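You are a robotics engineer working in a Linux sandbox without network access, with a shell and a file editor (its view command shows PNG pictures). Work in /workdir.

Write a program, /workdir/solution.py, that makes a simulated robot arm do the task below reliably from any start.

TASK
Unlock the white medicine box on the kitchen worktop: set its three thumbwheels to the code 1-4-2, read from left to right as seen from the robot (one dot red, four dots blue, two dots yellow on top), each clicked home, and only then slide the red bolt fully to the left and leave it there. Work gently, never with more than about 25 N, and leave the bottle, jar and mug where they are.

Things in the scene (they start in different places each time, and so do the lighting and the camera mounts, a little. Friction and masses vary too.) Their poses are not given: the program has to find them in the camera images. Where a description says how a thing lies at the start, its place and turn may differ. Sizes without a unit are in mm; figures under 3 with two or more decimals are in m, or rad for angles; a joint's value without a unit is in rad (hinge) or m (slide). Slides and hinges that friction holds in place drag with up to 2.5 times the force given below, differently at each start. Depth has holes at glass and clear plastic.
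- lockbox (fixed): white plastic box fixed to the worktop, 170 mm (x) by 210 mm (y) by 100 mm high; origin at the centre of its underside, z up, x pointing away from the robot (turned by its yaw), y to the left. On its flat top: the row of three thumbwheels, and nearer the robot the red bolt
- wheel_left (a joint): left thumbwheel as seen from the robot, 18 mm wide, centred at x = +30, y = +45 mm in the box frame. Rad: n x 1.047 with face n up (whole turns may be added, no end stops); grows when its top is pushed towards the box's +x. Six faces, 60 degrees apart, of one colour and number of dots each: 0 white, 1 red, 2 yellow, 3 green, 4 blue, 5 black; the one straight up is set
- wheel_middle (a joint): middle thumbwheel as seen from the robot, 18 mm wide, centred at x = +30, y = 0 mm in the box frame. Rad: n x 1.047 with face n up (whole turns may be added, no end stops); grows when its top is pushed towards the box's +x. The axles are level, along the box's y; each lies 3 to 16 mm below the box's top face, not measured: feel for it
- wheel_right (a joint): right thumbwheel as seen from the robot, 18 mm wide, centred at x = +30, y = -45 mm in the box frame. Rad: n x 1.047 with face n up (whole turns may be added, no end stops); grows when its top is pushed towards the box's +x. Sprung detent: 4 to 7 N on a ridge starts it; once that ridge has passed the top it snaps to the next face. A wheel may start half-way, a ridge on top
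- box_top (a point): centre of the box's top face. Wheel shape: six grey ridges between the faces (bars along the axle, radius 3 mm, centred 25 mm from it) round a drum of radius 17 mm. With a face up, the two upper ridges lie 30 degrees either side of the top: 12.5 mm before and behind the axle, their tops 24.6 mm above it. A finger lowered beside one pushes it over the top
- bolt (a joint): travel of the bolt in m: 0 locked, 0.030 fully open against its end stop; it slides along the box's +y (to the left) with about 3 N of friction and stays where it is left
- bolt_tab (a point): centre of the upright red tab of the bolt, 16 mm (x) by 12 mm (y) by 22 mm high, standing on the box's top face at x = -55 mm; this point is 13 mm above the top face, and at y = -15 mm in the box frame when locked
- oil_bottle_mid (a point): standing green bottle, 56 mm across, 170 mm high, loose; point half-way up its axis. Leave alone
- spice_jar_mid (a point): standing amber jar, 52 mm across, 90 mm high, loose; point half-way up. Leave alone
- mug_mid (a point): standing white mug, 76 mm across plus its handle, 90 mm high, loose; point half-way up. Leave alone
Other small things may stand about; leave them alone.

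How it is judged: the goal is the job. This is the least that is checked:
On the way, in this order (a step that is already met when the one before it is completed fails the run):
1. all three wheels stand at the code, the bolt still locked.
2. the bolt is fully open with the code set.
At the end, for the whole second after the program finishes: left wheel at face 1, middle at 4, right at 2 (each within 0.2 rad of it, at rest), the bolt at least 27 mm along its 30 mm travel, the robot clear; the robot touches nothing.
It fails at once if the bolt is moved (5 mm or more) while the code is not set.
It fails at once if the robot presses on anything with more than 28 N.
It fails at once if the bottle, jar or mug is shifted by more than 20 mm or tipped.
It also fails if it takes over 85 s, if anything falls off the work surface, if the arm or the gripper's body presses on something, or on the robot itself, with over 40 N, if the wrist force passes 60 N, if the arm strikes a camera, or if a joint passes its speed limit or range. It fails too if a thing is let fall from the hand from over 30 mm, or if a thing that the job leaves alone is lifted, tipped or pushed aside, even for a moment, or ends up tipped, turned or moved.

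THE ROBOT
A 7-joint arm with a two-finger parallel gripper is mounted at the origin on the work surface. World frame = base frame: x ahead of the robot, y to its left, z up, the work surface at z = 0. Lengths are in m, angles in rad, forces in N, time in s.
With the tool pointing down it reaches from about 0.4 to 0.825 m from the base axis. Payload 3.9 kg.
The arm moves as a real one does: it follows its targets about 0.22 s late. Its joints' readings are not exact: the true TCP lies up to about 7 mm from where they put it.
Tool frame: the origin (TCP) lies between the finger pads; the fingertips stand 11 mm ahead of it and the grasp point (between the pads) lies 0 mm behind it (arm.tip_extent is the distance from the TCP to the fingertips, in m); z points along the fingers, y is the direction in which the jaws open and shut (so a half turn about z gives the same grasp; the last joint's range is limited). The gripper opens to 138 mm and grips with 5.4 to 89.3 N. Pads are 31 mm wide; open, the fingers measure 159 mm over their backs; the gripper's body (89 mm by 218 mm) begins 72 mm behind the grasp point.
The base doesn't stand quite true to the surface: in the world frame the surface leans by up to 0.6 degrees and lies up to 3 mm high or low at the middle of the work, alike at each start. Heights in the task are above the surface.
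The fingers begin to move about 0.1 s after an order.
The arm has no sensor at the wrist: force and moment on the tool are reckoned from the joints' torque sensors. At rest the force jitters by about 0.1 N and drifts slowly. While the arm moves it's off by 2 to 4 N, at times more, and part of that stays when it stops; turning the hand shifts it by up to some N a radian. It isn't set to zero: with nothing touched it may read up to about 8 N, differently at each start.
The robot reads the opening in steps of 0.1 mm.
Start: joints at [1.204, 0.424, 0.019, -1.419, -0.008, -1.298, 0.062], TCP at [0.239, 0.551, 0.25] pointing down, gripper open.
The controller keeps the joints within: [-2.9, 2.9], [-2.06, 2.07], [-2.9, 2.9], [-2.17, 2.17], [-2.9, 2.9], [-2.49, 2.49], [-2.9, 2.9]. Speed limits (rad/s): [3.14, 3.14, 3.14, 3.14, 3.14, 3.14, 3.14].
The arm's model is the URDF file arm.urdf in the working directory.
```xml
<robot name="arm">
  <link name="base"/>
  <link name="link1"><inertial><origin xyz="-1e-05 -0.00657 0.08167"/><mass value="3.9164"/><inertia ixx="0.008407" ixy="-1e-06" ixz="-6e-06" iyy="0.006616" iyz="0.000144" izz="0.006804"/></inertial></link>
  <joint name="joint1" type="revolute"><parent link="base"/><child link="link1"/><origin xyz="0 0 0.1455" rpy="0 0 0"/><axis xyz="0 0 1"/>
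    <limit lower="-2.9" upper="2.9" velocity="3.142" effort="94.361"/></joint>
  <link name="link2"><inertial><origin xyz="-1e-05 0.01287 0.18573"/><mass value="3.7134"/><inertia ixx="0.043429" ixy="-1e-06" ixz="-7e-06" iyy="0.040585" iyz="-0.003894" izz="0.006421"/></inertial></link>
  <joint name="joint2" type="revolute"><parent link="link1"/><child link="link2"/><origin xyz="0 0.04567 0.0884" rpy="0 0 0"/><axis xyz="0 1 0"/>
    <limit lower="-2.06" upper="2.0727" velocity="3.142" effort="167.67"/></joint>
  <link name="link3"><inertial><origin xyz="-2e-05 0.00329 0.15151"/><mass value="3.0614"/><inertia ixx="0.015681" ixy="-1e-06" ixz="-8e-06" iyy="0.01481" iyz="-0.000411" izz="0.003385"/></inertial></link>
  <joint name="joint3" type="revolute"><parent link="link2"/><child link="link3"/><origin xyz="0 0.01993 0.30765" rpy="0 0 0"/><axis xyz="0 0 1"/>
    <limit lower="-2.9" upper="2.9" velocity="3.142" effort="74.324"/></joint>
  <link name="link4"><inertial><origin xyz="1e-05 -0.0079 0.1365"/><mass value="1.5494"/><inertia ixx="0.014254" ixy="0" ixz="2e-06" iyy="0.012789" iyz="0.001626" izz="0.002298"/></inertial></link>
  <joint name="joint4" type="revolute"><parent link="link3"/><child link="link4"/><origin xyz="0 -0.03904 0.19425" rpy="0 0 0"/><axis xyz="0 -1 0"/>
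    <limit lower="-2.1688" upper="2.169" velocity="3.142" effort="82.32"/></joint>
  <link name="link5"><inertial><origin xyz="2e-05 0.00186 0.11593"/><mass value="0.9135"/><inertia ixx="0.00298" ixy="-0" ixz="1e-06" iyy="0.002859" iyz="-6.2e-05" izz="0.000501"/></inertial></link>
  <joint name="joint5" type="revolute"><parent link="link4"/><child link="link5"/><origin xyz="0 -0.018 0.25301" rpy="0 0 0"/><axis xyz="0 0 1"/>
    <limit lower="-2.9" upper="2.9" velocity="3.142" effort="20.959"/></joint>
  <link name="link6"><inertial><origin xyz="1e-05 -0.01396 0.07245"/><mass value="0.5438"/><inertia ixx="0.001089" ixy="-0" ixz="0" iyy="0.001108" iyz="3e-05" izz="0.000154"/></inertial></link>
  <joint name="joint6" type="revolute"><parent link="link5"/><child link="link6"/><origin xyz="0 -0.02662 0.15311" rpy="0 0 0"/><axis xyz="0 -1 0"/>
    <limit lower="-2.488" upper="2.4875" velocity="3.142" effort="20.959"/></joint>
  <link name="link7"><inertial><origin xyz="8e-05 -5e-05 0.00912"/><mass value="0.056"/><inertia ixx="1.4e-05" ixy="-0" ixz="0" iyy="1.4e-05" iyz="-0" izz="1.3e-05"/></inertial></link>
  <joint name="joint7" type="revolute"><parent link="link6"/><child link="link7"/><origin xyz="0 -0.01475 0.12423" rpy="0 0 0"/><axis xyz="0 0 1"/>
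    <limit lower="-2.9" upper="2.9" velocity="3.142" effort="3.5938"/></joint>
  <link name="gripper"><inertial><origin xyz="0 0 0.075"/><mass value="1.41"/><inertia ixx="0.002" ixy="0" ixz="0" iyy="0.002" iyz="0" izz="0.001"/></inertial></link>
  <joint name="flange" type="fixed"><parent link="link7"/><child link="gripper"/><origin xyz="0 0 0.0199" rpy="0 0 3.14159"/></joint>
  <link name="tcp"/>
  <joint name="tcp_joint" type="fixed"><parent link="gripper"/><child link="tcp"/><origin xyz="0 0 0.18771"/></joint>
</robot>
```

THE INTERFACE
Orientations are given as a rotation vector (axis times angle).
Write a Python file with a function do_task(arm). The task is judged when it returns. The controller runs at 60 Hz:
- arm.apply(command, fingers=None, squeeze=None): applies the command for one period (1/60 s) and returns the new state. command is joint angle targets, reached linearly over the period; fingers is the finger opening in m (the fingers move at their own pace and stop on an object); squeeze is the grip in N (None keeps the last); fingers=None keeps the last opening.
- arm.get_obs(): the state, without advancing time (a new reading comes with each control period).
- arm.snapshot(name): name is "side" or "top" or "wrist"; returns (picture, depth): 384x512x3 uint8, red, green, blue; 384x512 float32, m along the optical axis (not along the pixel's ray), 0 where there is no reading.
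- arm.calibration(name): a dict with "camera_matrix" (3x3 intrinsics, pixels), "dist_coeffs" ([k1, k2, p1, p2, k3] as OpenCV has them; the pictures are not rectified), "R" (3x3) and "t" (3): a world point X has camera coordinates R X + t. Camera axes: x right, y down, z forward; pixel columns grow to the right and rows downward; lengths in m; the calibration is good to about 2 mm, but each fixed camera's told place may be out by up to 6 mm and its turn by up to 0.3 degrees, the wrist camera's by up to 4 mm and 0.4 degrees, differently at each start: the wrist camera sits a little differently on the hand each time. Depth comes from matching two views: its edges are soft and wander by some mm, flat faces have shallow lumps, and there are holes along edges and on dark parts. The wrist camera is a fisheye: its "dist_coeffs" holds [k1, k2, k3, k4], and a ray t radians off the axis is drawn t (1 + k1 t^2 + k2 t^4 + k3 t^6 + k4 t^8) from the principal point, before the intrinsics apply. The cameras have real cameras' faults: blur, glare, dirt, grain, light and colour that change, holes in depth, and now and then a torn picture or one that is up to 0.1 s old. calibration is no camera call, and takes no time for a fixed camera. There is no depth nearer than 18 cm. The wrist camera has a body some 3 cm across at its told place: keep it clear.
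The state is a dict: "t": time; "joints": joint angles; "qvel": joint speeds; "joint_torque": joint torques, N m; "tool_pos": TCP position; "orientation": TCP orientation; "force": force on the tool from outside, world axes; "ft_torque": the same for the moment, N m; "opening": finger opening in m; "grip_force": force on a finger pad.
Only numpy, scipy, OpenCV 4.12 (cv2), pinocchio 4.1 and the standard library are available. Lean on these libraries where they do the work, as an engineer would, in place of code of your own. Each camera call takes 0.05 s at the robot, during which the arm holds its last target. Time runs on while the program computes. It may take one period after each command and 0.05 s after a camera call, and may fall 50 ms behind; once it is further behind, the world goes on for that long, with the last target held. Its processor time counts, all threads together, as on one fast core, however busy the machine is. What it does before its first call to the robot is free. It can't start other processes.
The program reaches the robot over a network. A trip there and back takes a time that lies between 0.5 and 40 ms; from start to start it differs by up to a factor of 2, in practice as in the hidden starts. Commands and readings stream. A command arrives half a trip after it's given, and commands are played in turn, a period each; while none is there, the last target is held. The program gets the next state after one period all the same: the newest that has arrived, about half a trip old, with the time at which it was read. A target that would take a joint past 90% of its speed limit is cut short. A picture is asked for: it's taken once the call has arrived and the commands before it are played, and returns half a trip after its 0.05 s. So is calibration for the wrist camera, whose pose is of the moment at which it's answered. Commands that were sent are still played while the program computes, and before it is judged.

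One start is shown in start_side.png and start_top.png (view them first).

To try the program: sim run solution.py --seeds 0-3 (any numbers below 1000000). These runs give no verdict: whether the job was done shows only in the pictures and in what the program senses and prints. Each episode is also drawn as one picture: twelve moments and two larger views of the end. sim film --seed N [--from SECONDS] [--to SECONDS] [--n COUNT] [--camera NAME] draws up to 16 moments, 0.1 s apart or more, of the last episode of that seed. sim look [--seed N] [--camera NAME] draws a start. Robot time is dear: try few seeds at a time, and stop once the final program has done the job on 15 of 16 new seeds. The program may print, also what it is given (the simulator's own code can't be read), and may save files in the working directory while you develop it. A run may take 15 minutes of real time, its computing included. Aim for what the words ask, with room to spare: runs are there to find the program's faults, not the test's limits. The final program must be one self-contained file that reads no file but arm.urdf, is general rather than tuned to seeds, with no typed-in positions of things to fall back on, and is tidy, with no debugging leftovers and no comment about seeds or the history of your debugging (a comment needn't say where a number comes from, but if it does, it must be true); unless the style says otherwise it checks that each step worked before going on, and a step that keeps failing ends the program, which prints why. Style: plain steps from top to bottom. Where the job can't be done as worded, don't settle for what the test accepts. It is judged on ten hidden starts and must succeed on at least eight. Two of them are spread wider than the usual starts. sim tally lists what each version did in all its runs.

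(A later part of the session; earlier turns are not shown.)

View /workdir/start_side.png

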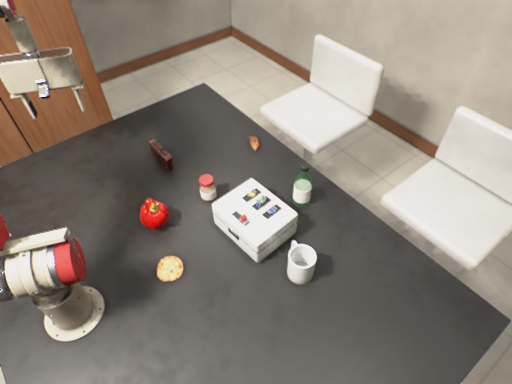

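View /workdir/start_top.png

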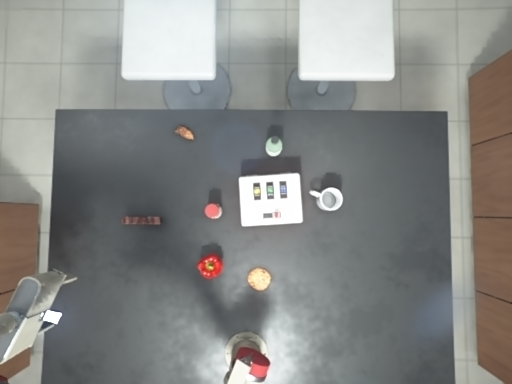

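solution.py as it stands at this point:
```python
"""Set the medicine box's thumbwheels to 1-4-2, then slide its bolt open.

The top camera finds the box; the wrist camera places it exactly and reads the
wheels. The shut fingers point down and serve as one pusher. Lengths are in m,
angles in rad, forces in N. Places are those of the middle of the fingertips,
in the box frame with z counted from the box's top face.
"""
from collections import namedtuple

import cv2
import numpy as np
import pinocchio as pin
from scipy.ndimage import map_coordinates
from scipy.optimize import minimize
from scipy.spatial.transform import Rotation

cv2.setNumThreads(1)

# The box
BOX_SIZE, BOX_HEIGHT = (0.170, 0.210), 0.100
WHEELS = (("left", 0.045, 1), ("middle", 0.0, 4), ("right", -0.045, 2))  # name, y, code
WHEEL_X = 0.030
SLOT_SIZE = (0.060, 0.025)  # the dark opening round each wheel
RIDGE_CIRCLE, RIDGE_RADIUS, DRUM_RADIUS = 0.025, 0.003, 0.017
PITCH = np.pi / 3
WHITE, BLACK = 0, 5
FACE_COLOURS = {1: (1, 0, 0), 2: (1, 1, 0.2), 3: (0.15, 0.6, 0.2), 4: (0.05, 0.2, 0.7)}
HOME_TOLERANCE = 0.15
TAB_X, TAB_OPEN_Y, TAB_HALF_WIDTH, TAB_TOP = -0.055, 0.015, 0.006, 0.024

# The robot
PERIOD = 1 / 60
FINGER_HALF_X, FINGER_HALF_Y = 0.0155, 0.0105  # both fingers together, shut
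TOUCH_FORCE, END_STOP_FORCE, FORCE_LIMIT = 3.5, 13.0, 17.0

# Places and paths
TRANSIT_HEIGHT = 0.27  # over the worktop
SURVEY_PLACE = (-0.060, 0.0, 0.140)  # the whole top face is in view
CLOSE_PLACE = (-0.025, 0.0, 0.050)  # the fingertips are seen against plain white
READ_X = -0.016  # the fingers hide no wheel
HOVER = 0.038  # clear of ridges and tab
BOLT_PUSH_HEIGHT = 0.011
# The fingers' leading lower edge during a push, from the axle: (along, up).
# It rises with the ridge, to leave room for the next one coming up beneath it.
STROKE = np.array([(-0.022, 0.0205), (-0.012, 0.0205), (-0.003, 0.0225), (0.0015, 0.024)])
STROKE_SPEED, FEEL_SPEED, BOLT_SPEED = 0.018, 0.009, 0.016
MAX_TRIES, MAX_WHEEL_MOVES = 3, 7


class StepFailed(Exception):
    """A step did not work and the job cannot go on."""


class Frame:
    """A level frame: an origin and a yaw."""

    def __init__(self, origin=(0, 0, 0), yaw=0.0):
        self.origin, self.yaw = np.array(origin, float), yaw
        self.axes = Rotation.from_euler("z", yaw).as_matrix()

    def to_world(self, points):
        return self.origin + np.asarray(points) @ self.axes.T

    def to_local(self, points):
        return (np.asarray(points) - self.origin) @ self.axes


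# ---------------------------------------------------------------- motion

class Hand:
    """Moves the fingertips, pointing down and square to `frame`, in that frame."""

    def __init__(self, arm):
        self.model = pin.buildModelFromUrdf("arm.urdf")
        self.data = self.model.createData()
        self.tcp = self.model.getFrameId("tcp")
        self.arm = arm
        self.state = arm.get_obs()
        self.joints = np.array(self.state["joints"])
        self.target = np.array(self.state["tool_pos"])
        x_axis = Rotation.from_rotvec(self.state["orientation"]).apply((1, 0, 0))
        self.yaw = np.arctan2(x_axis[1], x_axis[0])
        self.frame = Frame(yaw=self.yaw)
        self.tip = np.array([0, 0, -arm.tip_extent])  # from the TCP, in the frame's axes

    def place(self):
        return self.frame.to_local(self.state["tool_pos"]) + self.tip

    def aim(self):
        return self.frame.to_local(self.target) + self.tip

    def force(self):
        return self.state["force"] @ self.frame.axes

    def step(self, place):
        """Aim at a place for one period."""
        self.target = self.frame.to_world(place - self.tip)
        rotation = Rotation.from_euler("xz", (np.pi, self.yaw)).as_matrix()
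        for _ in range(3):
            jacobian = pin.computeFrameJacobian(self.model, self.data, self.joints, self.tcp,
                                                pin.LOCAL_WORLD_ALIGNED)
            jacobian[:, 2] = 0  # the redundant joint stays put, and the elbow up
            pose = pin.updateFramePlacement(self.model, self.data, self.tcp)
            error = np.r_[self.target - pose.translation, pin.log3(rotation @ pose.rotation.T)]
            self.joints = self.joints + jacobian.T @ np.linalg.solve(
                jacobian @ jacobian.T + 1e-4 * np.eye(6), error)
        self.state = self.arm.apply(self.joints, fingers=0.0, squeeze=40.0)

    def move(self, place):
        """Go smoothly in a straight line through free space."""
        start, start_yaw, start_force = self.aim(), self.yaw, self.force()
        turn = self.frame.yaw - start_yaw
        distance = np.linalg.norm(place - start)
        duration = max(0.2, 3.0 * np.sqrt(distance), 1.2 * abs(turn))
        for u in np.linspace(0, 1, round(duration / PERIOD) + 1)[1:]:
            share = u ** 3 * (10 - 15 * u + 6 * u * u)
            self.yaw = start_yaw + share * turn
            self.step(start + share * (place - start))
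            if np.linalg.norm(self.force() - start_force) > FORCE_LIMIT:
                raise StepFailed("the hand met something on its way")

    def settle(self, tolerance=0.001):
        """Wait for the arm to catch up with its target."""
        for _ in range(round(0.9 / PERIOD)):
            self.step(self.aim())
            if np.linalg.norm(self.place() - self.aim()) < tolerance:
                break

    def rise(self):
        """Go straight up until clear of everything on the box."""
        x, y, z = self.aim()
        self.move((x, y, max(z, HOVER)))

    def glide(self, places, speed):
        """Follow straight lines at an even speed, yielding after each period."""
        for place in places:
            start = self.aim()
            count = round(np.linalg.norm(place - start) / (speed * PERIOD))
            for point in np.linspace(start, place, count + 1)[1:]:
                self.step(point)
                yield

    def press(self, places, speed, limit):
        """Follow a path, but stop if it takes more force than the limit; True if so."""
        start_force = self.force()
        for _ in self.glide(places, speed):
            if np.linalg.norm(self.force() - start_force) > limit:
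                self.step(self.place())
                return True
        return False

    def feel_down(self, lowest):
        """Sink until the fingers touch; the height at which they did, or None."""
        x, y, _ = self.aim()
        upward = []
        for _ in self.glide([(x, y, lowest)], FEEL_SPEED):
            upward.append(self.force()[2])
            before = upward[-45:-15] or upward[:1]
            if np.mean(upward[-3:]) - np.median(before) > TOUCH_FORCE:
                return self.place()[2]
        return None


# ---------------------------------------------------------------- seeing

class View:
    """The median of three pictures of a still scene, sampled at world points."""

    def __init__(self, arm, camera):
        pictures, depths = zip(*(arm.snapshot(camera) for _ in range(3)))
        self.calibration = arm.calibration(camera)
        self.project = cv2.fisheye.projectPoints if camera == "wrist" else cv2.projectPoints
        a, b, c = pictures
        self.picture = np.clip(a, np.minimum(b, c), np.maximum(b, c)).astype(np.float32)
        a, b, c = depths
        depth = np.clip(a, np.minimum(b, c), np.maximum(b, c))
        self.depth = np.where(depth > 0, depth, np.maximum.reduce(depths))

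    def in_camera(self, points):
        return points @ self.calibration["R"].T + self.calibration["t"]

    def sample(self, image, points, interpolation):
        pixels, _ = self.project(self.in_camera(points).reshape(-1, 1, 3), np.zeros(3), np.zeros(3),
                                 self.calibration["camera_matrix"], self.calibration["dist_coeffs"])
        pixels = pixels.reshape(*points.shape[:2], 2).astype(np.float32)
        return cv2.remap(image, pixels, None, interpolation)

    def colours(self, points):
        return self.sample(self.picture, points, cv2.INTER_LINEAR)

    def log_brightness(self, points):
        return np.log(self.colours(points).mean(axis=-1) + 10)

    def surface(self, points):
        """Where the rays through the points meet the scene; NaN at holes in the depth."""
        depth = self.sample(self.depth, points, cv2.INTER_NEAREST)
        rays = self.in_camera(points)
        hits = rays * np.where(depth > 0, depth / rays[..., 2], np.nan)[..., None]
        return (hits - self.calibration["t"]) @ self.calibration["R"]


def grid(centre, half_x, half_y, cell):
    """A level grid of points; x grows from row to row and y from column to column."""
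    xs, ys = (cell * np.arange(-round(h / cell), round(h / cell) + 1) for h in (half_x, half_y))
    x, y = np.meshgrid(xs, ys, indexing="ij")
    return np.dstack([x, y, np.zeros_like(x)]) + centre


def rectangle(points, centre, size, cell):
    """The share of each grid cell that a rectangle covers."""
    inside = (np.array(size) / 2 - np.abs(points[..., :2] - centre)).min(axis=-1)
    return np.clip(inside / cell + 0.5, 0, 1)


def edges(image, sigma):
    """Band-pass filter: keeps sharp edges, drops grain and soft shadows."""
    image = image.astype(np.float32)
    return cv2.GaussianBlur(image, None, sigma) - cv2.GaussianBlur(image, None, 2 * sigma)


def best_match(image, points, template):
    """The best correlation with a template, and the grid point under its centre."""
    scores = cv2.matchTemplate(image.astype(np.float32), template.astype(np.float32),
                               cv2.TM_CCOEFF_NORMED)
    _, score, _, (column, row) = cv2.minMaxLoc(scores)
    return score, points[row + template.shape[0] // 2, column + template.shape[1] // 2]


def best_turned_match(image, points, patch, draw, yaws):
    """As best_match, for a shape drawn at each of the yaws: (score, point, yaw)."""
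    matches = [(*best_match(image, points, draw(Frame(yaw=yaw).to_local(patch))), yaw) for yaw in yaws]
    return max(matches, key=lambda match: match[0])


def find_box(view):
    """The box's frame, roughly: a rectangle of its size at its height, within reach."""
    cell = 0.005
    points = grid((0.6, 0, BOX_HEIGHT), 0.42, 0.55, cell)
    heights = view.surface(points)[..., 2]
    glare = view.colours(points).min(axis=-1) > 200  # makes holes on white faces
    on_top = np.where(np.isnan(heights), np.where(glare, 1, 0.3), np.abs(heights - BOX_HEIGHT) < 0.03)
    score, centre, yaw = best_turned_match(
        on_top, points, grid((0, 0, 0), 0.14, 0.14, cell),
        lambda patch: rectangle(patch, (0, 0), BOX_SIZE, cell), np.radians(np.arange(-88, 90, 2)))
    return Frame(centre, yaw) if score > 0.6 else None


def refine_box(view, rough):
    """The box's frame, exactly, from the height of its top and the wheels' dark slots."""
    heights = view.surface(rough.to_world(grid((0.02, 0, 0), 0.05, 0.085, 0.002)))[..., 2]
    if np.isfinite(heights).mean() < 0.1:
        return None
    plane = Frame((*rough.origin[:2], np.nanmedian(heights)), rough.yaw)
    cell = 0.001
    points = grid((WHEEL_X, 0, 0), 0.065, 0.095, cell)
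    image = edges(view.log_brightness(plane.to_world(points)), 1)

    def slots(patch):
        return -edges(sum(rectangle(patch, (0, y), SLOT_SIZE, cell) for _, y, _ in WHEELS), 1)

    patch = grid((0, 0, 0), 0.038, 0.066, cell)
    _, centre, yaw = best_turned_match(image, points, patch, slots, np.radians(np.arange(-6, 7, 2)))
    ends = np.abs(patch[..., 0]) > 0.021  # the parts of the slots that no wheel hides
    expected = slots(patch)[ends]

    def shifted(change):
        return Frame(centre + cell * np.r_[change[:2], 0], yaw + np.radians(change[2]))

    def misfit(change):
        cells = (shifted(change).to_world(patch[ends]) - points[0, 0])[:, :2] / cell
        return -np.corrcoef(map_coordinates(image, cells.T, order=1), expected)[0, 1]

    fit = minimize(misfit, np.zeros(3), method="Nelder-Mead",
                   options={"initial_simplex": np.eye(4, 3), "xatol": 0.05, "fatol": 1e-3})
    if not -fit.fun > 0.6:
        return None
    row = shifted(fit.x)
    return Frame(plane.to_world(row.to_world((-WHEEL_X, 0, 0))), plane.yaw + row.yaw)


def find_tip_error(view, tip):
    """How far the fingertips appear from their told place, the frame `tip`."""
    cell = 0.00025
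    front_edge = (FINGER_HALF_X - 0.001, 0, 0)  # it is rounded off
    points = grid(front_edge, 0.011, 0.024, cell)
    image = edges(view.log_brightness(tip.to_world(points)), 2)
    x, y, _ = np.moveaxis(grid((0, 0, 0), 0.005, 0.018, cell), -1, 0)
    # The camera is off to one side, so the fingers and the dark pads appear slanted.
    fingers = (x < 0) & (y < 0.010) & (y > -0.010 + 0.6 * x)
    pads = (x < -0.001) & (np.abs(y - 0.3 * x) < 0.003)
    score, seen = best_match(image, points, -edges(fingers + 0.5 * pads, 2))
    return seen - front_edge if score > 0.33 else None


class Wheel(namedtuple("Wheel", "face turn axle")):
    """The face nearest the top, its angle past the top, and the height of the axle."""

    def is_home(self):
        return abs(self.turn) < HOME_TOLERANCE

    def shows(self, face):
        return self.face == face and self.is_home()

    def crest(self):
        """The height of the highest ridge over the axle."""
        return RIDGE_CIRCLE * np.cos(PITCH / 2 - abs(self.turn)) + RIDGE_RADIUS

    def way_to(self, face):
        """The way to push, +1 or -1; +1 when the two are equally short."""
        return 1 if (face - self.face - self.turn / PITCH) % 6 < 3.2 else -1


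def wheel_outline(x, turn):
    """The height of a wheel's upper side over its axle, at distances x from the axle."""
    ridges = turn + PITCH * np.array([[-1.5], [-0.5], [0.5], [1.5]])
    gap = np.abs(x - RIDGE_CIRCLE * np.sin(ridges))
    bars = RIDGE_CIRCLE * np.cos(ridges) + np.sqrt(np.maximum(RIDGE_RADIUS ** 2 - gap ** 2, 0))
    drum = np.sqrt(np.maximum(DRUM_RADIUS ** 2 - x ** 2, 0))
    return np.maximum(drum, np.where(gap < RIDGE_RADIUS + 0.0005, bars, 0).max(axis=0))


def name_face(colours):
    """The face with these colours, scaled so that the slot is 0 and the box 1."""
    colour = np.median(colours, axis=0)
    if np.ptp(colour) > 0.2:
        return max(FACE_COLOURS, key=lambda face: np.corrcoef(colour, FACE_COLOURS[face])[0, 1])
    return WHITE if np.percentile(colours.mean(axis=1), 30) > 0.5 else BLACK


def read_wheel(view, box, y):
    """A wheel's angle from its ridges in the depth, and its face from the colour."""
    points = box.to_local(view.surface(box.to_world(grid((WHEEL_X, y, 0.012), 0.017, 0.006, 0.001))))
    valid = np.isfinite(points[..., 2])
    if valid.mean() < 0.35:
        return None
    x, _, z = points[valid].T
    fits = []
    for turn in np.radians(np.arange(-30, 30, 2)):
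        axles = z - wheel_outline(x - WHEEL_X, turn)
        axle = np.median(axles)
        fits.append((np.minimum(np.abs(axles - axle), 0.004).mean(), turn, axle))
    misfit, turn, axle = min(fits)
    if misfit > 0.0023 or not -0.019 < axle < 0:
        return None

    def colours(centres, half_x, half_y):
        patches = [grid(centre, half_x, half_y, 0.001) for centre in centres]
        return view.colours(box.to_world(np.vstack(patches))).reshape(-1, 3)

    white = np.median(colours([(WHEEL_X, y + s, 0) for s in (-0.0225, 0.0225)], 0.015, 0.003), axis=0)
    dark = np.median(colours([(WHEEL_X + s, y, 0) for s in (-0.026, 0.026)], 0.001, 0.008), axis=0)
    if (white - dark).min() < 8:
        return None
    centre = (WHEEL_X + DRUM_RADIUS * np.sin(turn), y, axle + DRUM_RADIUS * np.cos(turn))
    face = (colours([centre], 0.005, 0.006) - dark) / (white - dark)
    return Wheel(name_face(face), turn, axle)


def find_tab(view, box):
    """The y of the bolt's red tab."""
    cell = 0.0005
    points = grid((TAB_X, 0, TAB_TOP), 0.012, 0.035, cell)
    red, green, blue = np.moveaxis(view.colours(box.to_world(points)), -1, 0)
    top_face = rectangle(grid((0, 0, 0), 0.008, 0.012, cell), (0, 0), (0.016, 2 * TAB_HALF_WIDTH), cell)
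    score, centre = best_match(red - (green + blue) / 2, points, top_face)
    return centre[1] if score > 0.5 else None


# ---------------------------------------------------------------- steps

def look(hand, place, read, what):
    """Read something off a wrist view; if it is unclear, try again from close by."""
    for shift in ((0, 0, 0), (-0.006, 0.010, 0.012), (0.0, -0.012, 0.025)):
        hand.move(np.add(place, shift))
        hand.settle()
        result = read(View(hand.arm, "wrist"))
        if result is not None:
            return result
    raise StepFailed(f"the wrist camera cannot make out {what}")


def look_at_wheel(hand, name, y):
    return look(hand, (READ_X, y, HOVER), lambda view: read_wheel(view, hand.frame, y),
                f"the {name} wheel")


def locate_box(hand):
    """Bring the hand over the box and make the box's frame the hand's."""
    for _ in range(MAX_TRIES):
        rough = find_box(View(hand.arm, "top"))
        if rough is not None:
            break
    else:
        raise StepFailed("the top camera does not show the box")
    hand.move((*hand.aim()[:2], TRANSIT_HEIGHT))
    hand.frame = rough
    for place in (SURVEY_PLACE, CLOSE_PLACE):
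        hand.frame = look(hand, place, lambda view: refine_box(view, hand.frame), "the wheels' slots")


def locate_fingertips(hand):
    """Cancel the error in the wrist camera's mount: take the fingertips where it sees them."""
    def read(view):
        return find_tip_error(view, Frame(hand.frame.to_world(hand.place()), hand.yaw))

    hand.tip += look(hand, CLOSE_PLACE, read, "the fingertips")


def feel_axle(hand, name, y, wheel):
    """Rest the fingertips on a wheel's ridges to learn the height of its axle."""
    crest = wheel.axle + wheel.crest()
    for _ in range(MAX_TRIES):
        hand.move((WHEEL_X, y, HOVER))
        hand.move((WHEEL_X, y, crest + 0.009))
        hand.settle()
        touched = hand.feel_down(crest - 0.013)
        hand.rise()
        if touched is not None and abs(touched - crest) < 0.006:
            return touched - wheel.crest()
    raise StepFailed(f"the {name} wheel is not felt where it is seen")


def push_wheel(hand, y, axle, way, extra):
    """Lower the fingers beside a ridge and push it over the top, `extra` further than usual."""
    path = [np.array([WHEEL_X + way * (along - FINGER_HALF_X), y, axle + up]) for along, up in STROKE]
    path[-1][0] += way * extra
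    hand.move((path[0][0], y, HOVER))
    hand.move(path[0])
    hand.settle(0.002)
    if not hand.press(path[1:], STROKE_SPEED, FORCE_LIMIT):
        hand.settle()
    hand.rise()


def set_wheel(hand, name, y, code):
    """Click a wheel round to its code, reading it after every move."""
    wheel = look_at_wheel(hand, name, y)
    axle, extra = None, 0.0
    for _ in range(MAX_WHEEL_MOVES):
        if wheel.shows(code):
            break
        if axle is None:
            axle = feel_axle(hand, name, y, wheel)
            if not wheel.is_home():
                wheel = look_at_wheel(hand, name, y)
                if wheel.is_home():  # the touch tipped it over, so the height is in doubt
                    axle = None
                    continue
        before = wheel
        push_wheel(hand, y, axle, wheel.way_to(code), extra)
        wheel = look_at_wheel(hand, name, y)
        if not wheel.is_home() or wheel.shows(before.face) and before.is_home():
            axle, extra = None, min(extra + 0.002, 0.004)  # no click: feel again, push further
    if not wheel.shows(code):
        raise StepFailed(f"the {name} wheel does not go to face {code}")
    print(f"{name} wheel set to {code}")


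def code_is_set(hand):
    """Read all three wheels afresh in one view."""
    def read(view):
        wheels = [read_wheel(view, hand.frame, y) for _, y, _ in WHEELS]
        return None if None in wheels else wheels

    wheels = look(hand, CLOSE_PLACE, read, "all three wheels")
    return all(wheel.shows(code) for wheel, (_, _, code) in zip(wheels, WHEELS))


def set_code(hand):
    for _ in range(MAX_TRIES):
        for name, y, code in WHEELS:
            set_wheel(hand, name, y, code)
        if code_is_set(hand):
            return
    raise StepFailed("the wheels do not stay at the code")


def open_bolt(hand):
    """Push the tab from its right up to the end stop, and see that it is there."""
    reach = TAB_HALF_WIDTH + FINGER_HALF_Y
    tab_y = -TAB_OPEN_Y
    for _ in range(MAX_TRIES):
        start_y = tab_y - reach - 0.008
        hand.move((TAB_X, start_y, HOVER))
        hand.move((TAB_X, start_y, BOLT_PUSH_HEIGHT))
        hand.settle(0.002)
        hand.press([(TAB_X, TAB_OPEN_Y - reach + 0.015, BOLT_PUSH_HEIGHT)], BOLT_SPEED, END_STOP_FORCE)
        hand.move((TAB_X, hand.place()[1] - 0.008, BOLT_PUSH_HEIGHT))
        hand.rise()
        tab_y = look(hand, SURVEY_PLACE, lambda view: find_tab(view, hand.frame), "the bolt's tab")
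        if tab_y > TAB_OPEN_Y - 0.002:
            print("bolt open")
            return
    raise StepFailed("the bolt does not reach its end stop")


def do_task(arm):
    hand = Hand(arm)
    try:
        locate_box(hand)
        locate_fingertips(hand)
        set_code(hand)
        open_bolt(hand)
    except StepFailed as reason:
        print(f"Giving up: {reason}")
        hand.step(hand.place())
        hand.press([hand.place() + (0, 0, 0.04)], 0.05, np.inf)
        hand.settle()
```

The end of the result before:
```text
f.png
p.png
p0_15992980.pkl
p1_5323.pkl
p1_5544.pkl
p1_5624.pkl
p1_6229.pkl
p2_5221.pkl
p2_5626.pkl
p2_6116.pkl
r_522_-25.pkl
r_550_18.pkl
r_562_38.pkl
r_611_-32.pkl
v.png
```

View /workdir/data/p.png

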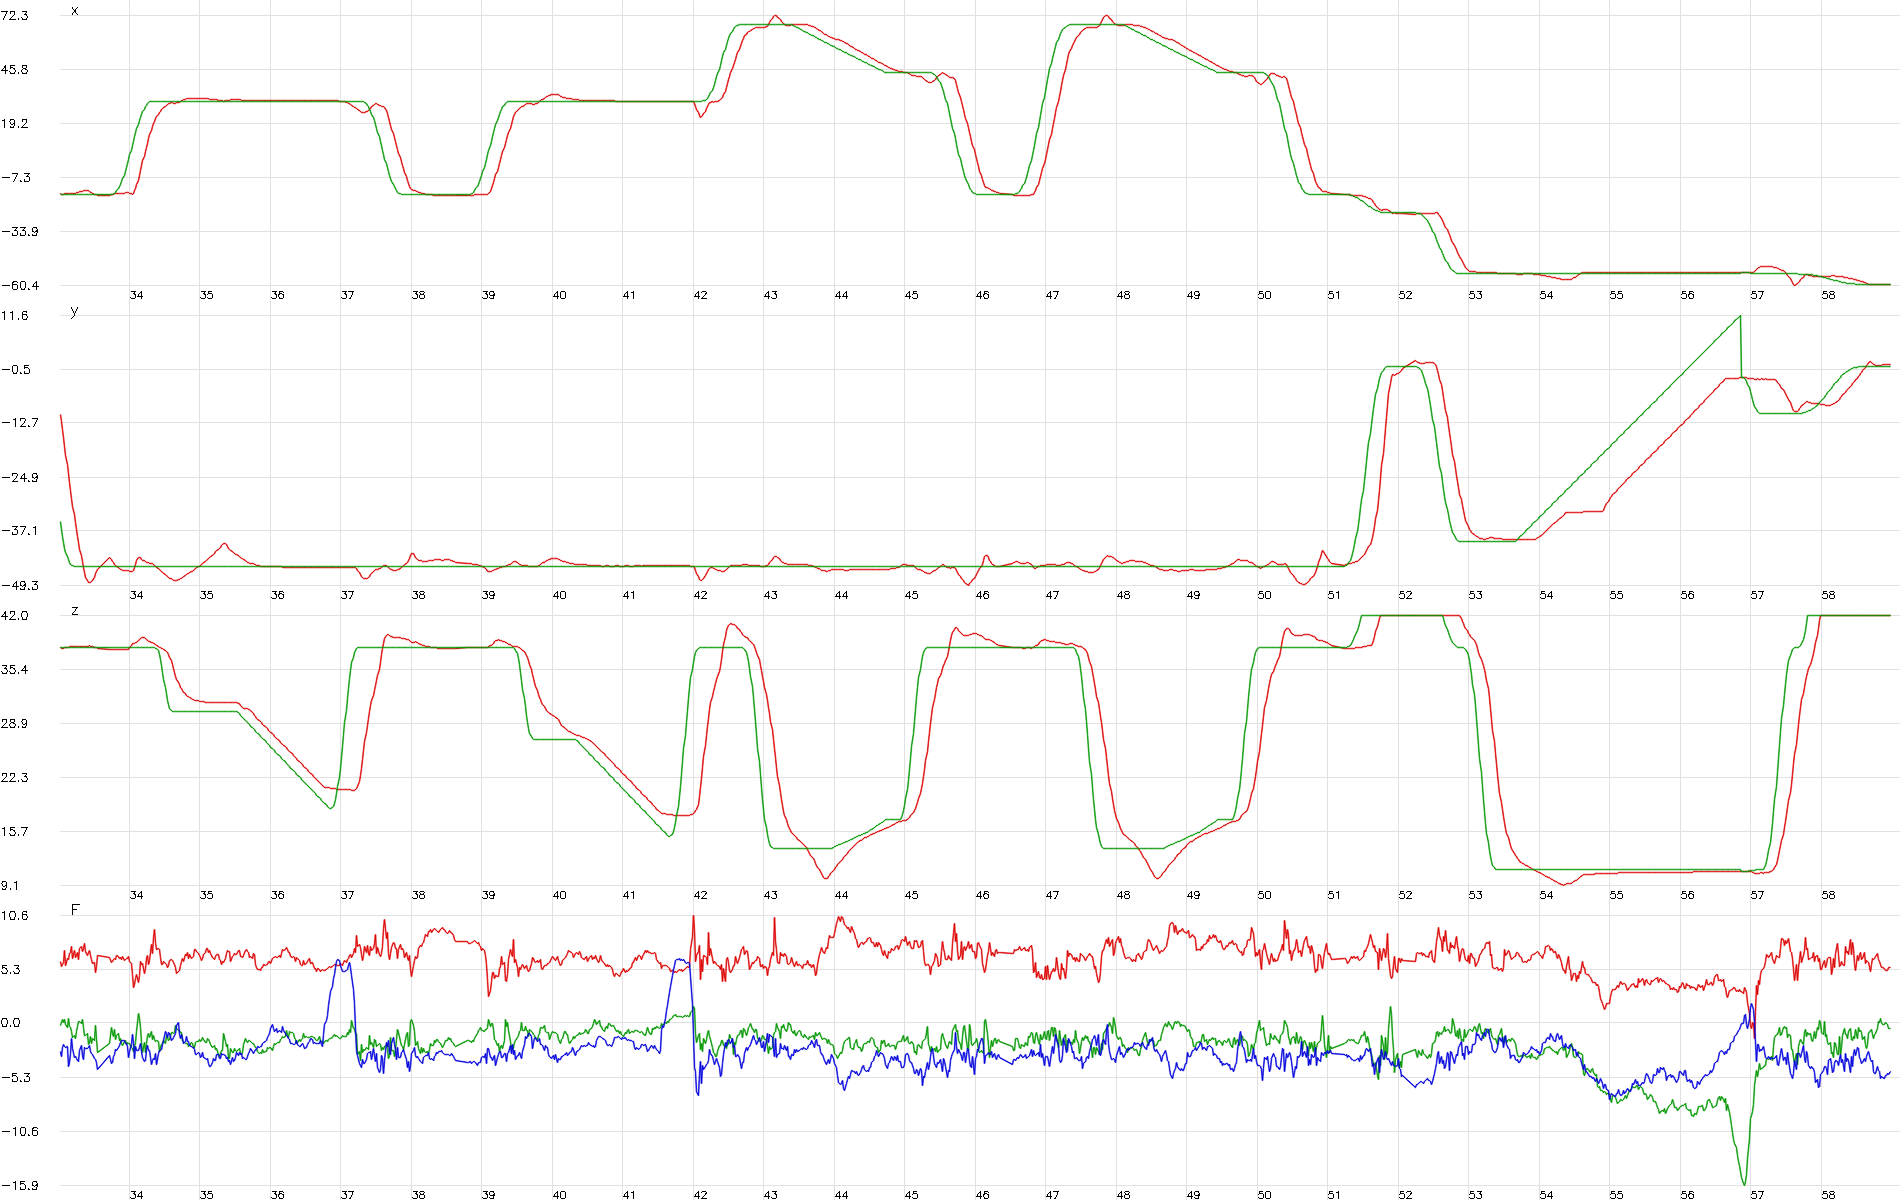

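```bash
cd /workdir; python3 - <<'E'
s=open('solution.py').read()
def rep(a,b):
    global s
    assert s.count(a)==1,a
    s=s.replace(a,b)
rep("3.5, 13.0, 17.0","3.5, 14.5, 17.0")
rep("(-0.022, 0.0205), (-0.012, 0.0205)","(-0.022, 0.0215), (-0.012, 0.021)")
rep("""in the frame's axes
""","""in the frame's axes
        self.tare()
""")
rep('''    def force(self):
        return self.state["force"] @ self.frame.axes
''','''    def tare(self):
        """Take the present force reading as that of a hand touching nothing."""
        self.free_force = np.array(self.state["force"])

    def force(self):
        return self.state["force"] - self.free_force
''')
rep('''    def move(self, place):
        """Go smoothly in a straight line through free space."""
        start, start_yaw, start_force = self.aim(), self.yaw, self.force()
''','''    def move(self, place, limit=FORCE_LIMIT):
        """Go smoothly in a straight line through free space."""
        start, start_yaw = self.aim(), self.yaw
''')
rep("np.linalg.norm(self.force() - start_force) > FORCE_LIMIT","np.linalg.norm(self.force()) > limit")
rep('''    def rise(self):
        """Go straight up until clear of everything on the box."""
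        x, y, z = self.aim()
        self.move((x, y, max(z, HOVER)))
''','''    def withdraw(self, back=(0, 0, 0)):
        """Leave a contact: step back if asked, then rise clear of everything on the box."""
        x, y, z = self.aim() + back
        if any(back):
            self.move((x, y, z), limit=np.inf)
        self.move((x, y, max(z, HOVER)), limit=np.inf)
''')
rep('''        start_force = self.force()
        for _ in self.glide(places, speed):
            if np.linalg.norm(self.force() - start_force) > limit:''','''        self.tare()
        for _ in self.glide(places, speed):
            if np.linalg.norm(self.force()) > limit:''')
rep('''        hand.settle()
        result''','''        hand.settle()
        hand.tare()
        result''')
rep('''        hand.press([(TAB_X, TAB_OPEN_Y - reach + 0.015, BOLT_PUSH_HEIGHT)], BOLT_SPEED, END_STOP_FORCE)
        hand.move((TAB_X, hand.place()[1] - 0.008, BOLT_PUSH_HEIGHT))
        hand.rise()
''','''        hand.press([(TAB_X, end_y, BOLT_PUSH_HEIGHT)], BOLT_SPEED, END_STOP_FORCE)
        hand.withdraw(back=(0, -0.008, 0))
''')
rep('''    tab_y = -TAB_OPEN_Y
''','''    end_y = TAB_OPEN_Y - reach + 0.025  # past the stop: the arm yields, and the force ends the push
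    tab_y = -TAB_OPEN_Y
''')
s=s.replace("hand.rise()","hand.withdraw()")
rep('''        if not wheel.is_home() or wheel.shows(before.face) and before.is_home():
            axle, extra = None, min(extra + 0.002, 0.004)  # no click: feel again, push further''','''        clicked = wheel.is_home() and not before.shows(wheel.face)
        if not clicked:  # feel again, and push further
            axle, extra = None, min(extra + 0.002, 0.004)''')
rep('''        hand.press([hand.place() + (0, 0, 0.04)], 0.05, np.inf)
''','''        hand.withdraw()
''')
open('solution.py','w').write(s)
E
cat solution.py dev/wrap.py > dev/run.py; sim run dev/run.py --seeds 4-11 > data/o1.txt; grep -v -E "read_wheel|push_wheel \(-?1, 0.0\)|set to|drawn" data/o1.txt; grep -c None data/o1.txt
```

```text
seed 4: ran (56.13 s, 0.45 s of it while the program computed)
  peaks (forces smoothed over 0.04 s; joint_speed as a share of its limit): {'wrist_N': 14.66, 'joint_speed': 0.31}
  printed:
    0.0 find_box (array([520.,  35., 100.]), 0.0)
    3.9 refine_box (array([520.77,  36.67,  96.25]), 0.7)
    5.5 refine_box (array([521.37,  36.81,  95.9 ]), 0.9)
    5.9 find_tip_error [1.75 0.5  0.  ]
    10.1 feel_axle -1.3
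    23.2 feel_axle -0.4
    39.0 feel_axle 0.0
    52.4 force stop at [-55.15  -1.54  10.76]
    54.5 find_tab 0.0155
    bolt open
seed 5: ran (44.84 s, 0.38 s of it while the program computed)
  peaks (forces smoothed over 0.04 s; joint_speed as a share of its limit): {'wrist_N': 13.33, 'joint_speed': 0.3}
  printed:
    0.0 find_box (array([620.,  40., 100.]), 4.0)
    3.4 refine_box (array([623.26,  44.52,  98.52]), 3.7)
    4.9 refine_box (array([623.46,  44.82,  98.27]), 3.7)
    5.4 find_tip_error [ 3.25 -1.    0.  ]
    9.8 feel_axle -7.9
    18.5 feel_axle -5.1
    30.9 feel_axle -2.2
    41.1 force stop at [-55.56  -2.55  10.72]
    43.2 find_tab 0.015
    bolt open
seed 6: ran (8.24 s, 0.33 s of it while the program computed)
  peaks (forces smoothed over 0.04 s; joint_speed as a share of its limit): {'wrist_N': 2.12, 'joint_speed': 0.33}
  printed:
    0.0 find_box (array([660., 165., 100.]), -88.0)
    4.3 refine_box None
    5.2 refine_box None
    6.5 refine_box None
    Giving up: the wrist camera cannot make out the wheels' slots
seed 7: ran (64.78 s, 0.5 s of it while the program computed)
  peaks (forces smoothed over 0.04 s; joint_speed as a share of its limit): {'wrist_N': 14.42, 'joint_speed': 0.26}
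  printed:
    0.0 find_box (array([555., 150., 100.]), 2.0)
    3.6 refine_box (array([552.06, 162.06,  99.81]), 3.4)
    5.1 refine_box (array([552.73, 162.71,  99.91]), 3.4)
    5.5 find_tip_error [-0.5   1.25  0.  ]
    10.4 feel_axle -14.9
    28.4 feel_axle -11.4
    45.6 feel_axle -9.1
    61.0 force stop at [-55.05  -1.63  11.22]
    63.1 find_tab 0.015
    bolt open
seed 8: ran (53.65 s, 0.57 s of it while the program computed)
  peaks (forces smoothed over 0.04 s; joint_speed as a share of its limit): {'wrist_N': 14.57, 'joint_speed': 0.23}
  printed:
    0.0 find_box (array([585., 225., 100.]), 2.0)
    3.6 refine_box (array([578.  , 238.61, 101.59]), 3.0)
    5.1 refine_box (array([578.44, 239.22, 101.36]), 3.1)
    5.5 find_tip_error [-1.25  1.25  0.  ]
    10.7 feel_axle -9.6
    25.1 feel_axle -12.5
    34.2 feel_axle -5.3
    49.4 force stop at [-55.07  -2.03  10.76]
    51.9 find_tab 0.0135
    bolt open
seed 9: ran (56.93 s, 0.25 s of it while the program computed)
  peaks (forces smoothed over 0.04 s; joint_speed as a share of its limit): {'wrist_N': 13.19, 'joint_speed': 0.37}
  printed:
    0.0 find_box (array([520., -75., 100.]), 14.0)
    4.0 refine_box (array([513.55, -77.03,  98.87]), 13.9)
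    5.5 refine_box (array([513.61, -76.4 ,  98.53]), 13.9)
    5.9 find_tip_error [ 0.25 -1.5   0.  ]
    10.6 feel_axle -4.1
    19.1 feel_axle -9.6
    31.9 feel_axle -2.9
    36.5 feel_axle -3.3
    53.3 force stop at [-55.57  -1.94  10.96]
    55.4 find_tab 0.0155
    bolt open
seed 10: ran (50.2 s, 0.18 s of it while the program computed)
  peaks (forces smoothed over 0.04 s; joint_speed as a share of its limit): {'wrist_N': 14.2, 'joint_speed': 0.32}
  printed:
    0.0 find_box (array([630.,  -5., 100.]), 6.0)
    3.6 refine_box (array([624.85,   4.01,  97.39]), 5.9)
    5.1 refine_box (array([624.95,   3.66,  97.3 ]), 6.0)
    5.4 find_tip_error [-1.5   2.75  0.  ]
    9.9 feel_axle -3.7
    22.5 feel_axle -2.1
    31.2 feel_axle -2.7
    46.6 force stop at [-56.02  -2.32  10.13]
    48.7 find_tab 0.0155
    bolt open
seed 11: ran (54.47 s, 0.25 s of it while the program computed)
  peaks (forces smoothed over 0.04 s; joint_speed as a share of its limit): {'wrist_N': 13.54, 'joint_speed': 0.31}
  printed:
    0.0 find_box (array([565., -20., 100.]), -44.0)
    3.8 refine_box (array([563.15, -14.18,  95.31]), -44.5)
    5.3 refine_box (array([564.07, -13.16,  95.55]), -44.3)
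    5.7 find_tip_error [-2.5  -1.25  0.  ]
    9.8 feel_axle -10.5
    18.7 feel_axle -8.0
    35.6 feel_axle -11.4
    50.8 force stop at [-55.22  -1.89  10.09]
    52.9 find_tab 0.014
    bolt open
8 run
3
```

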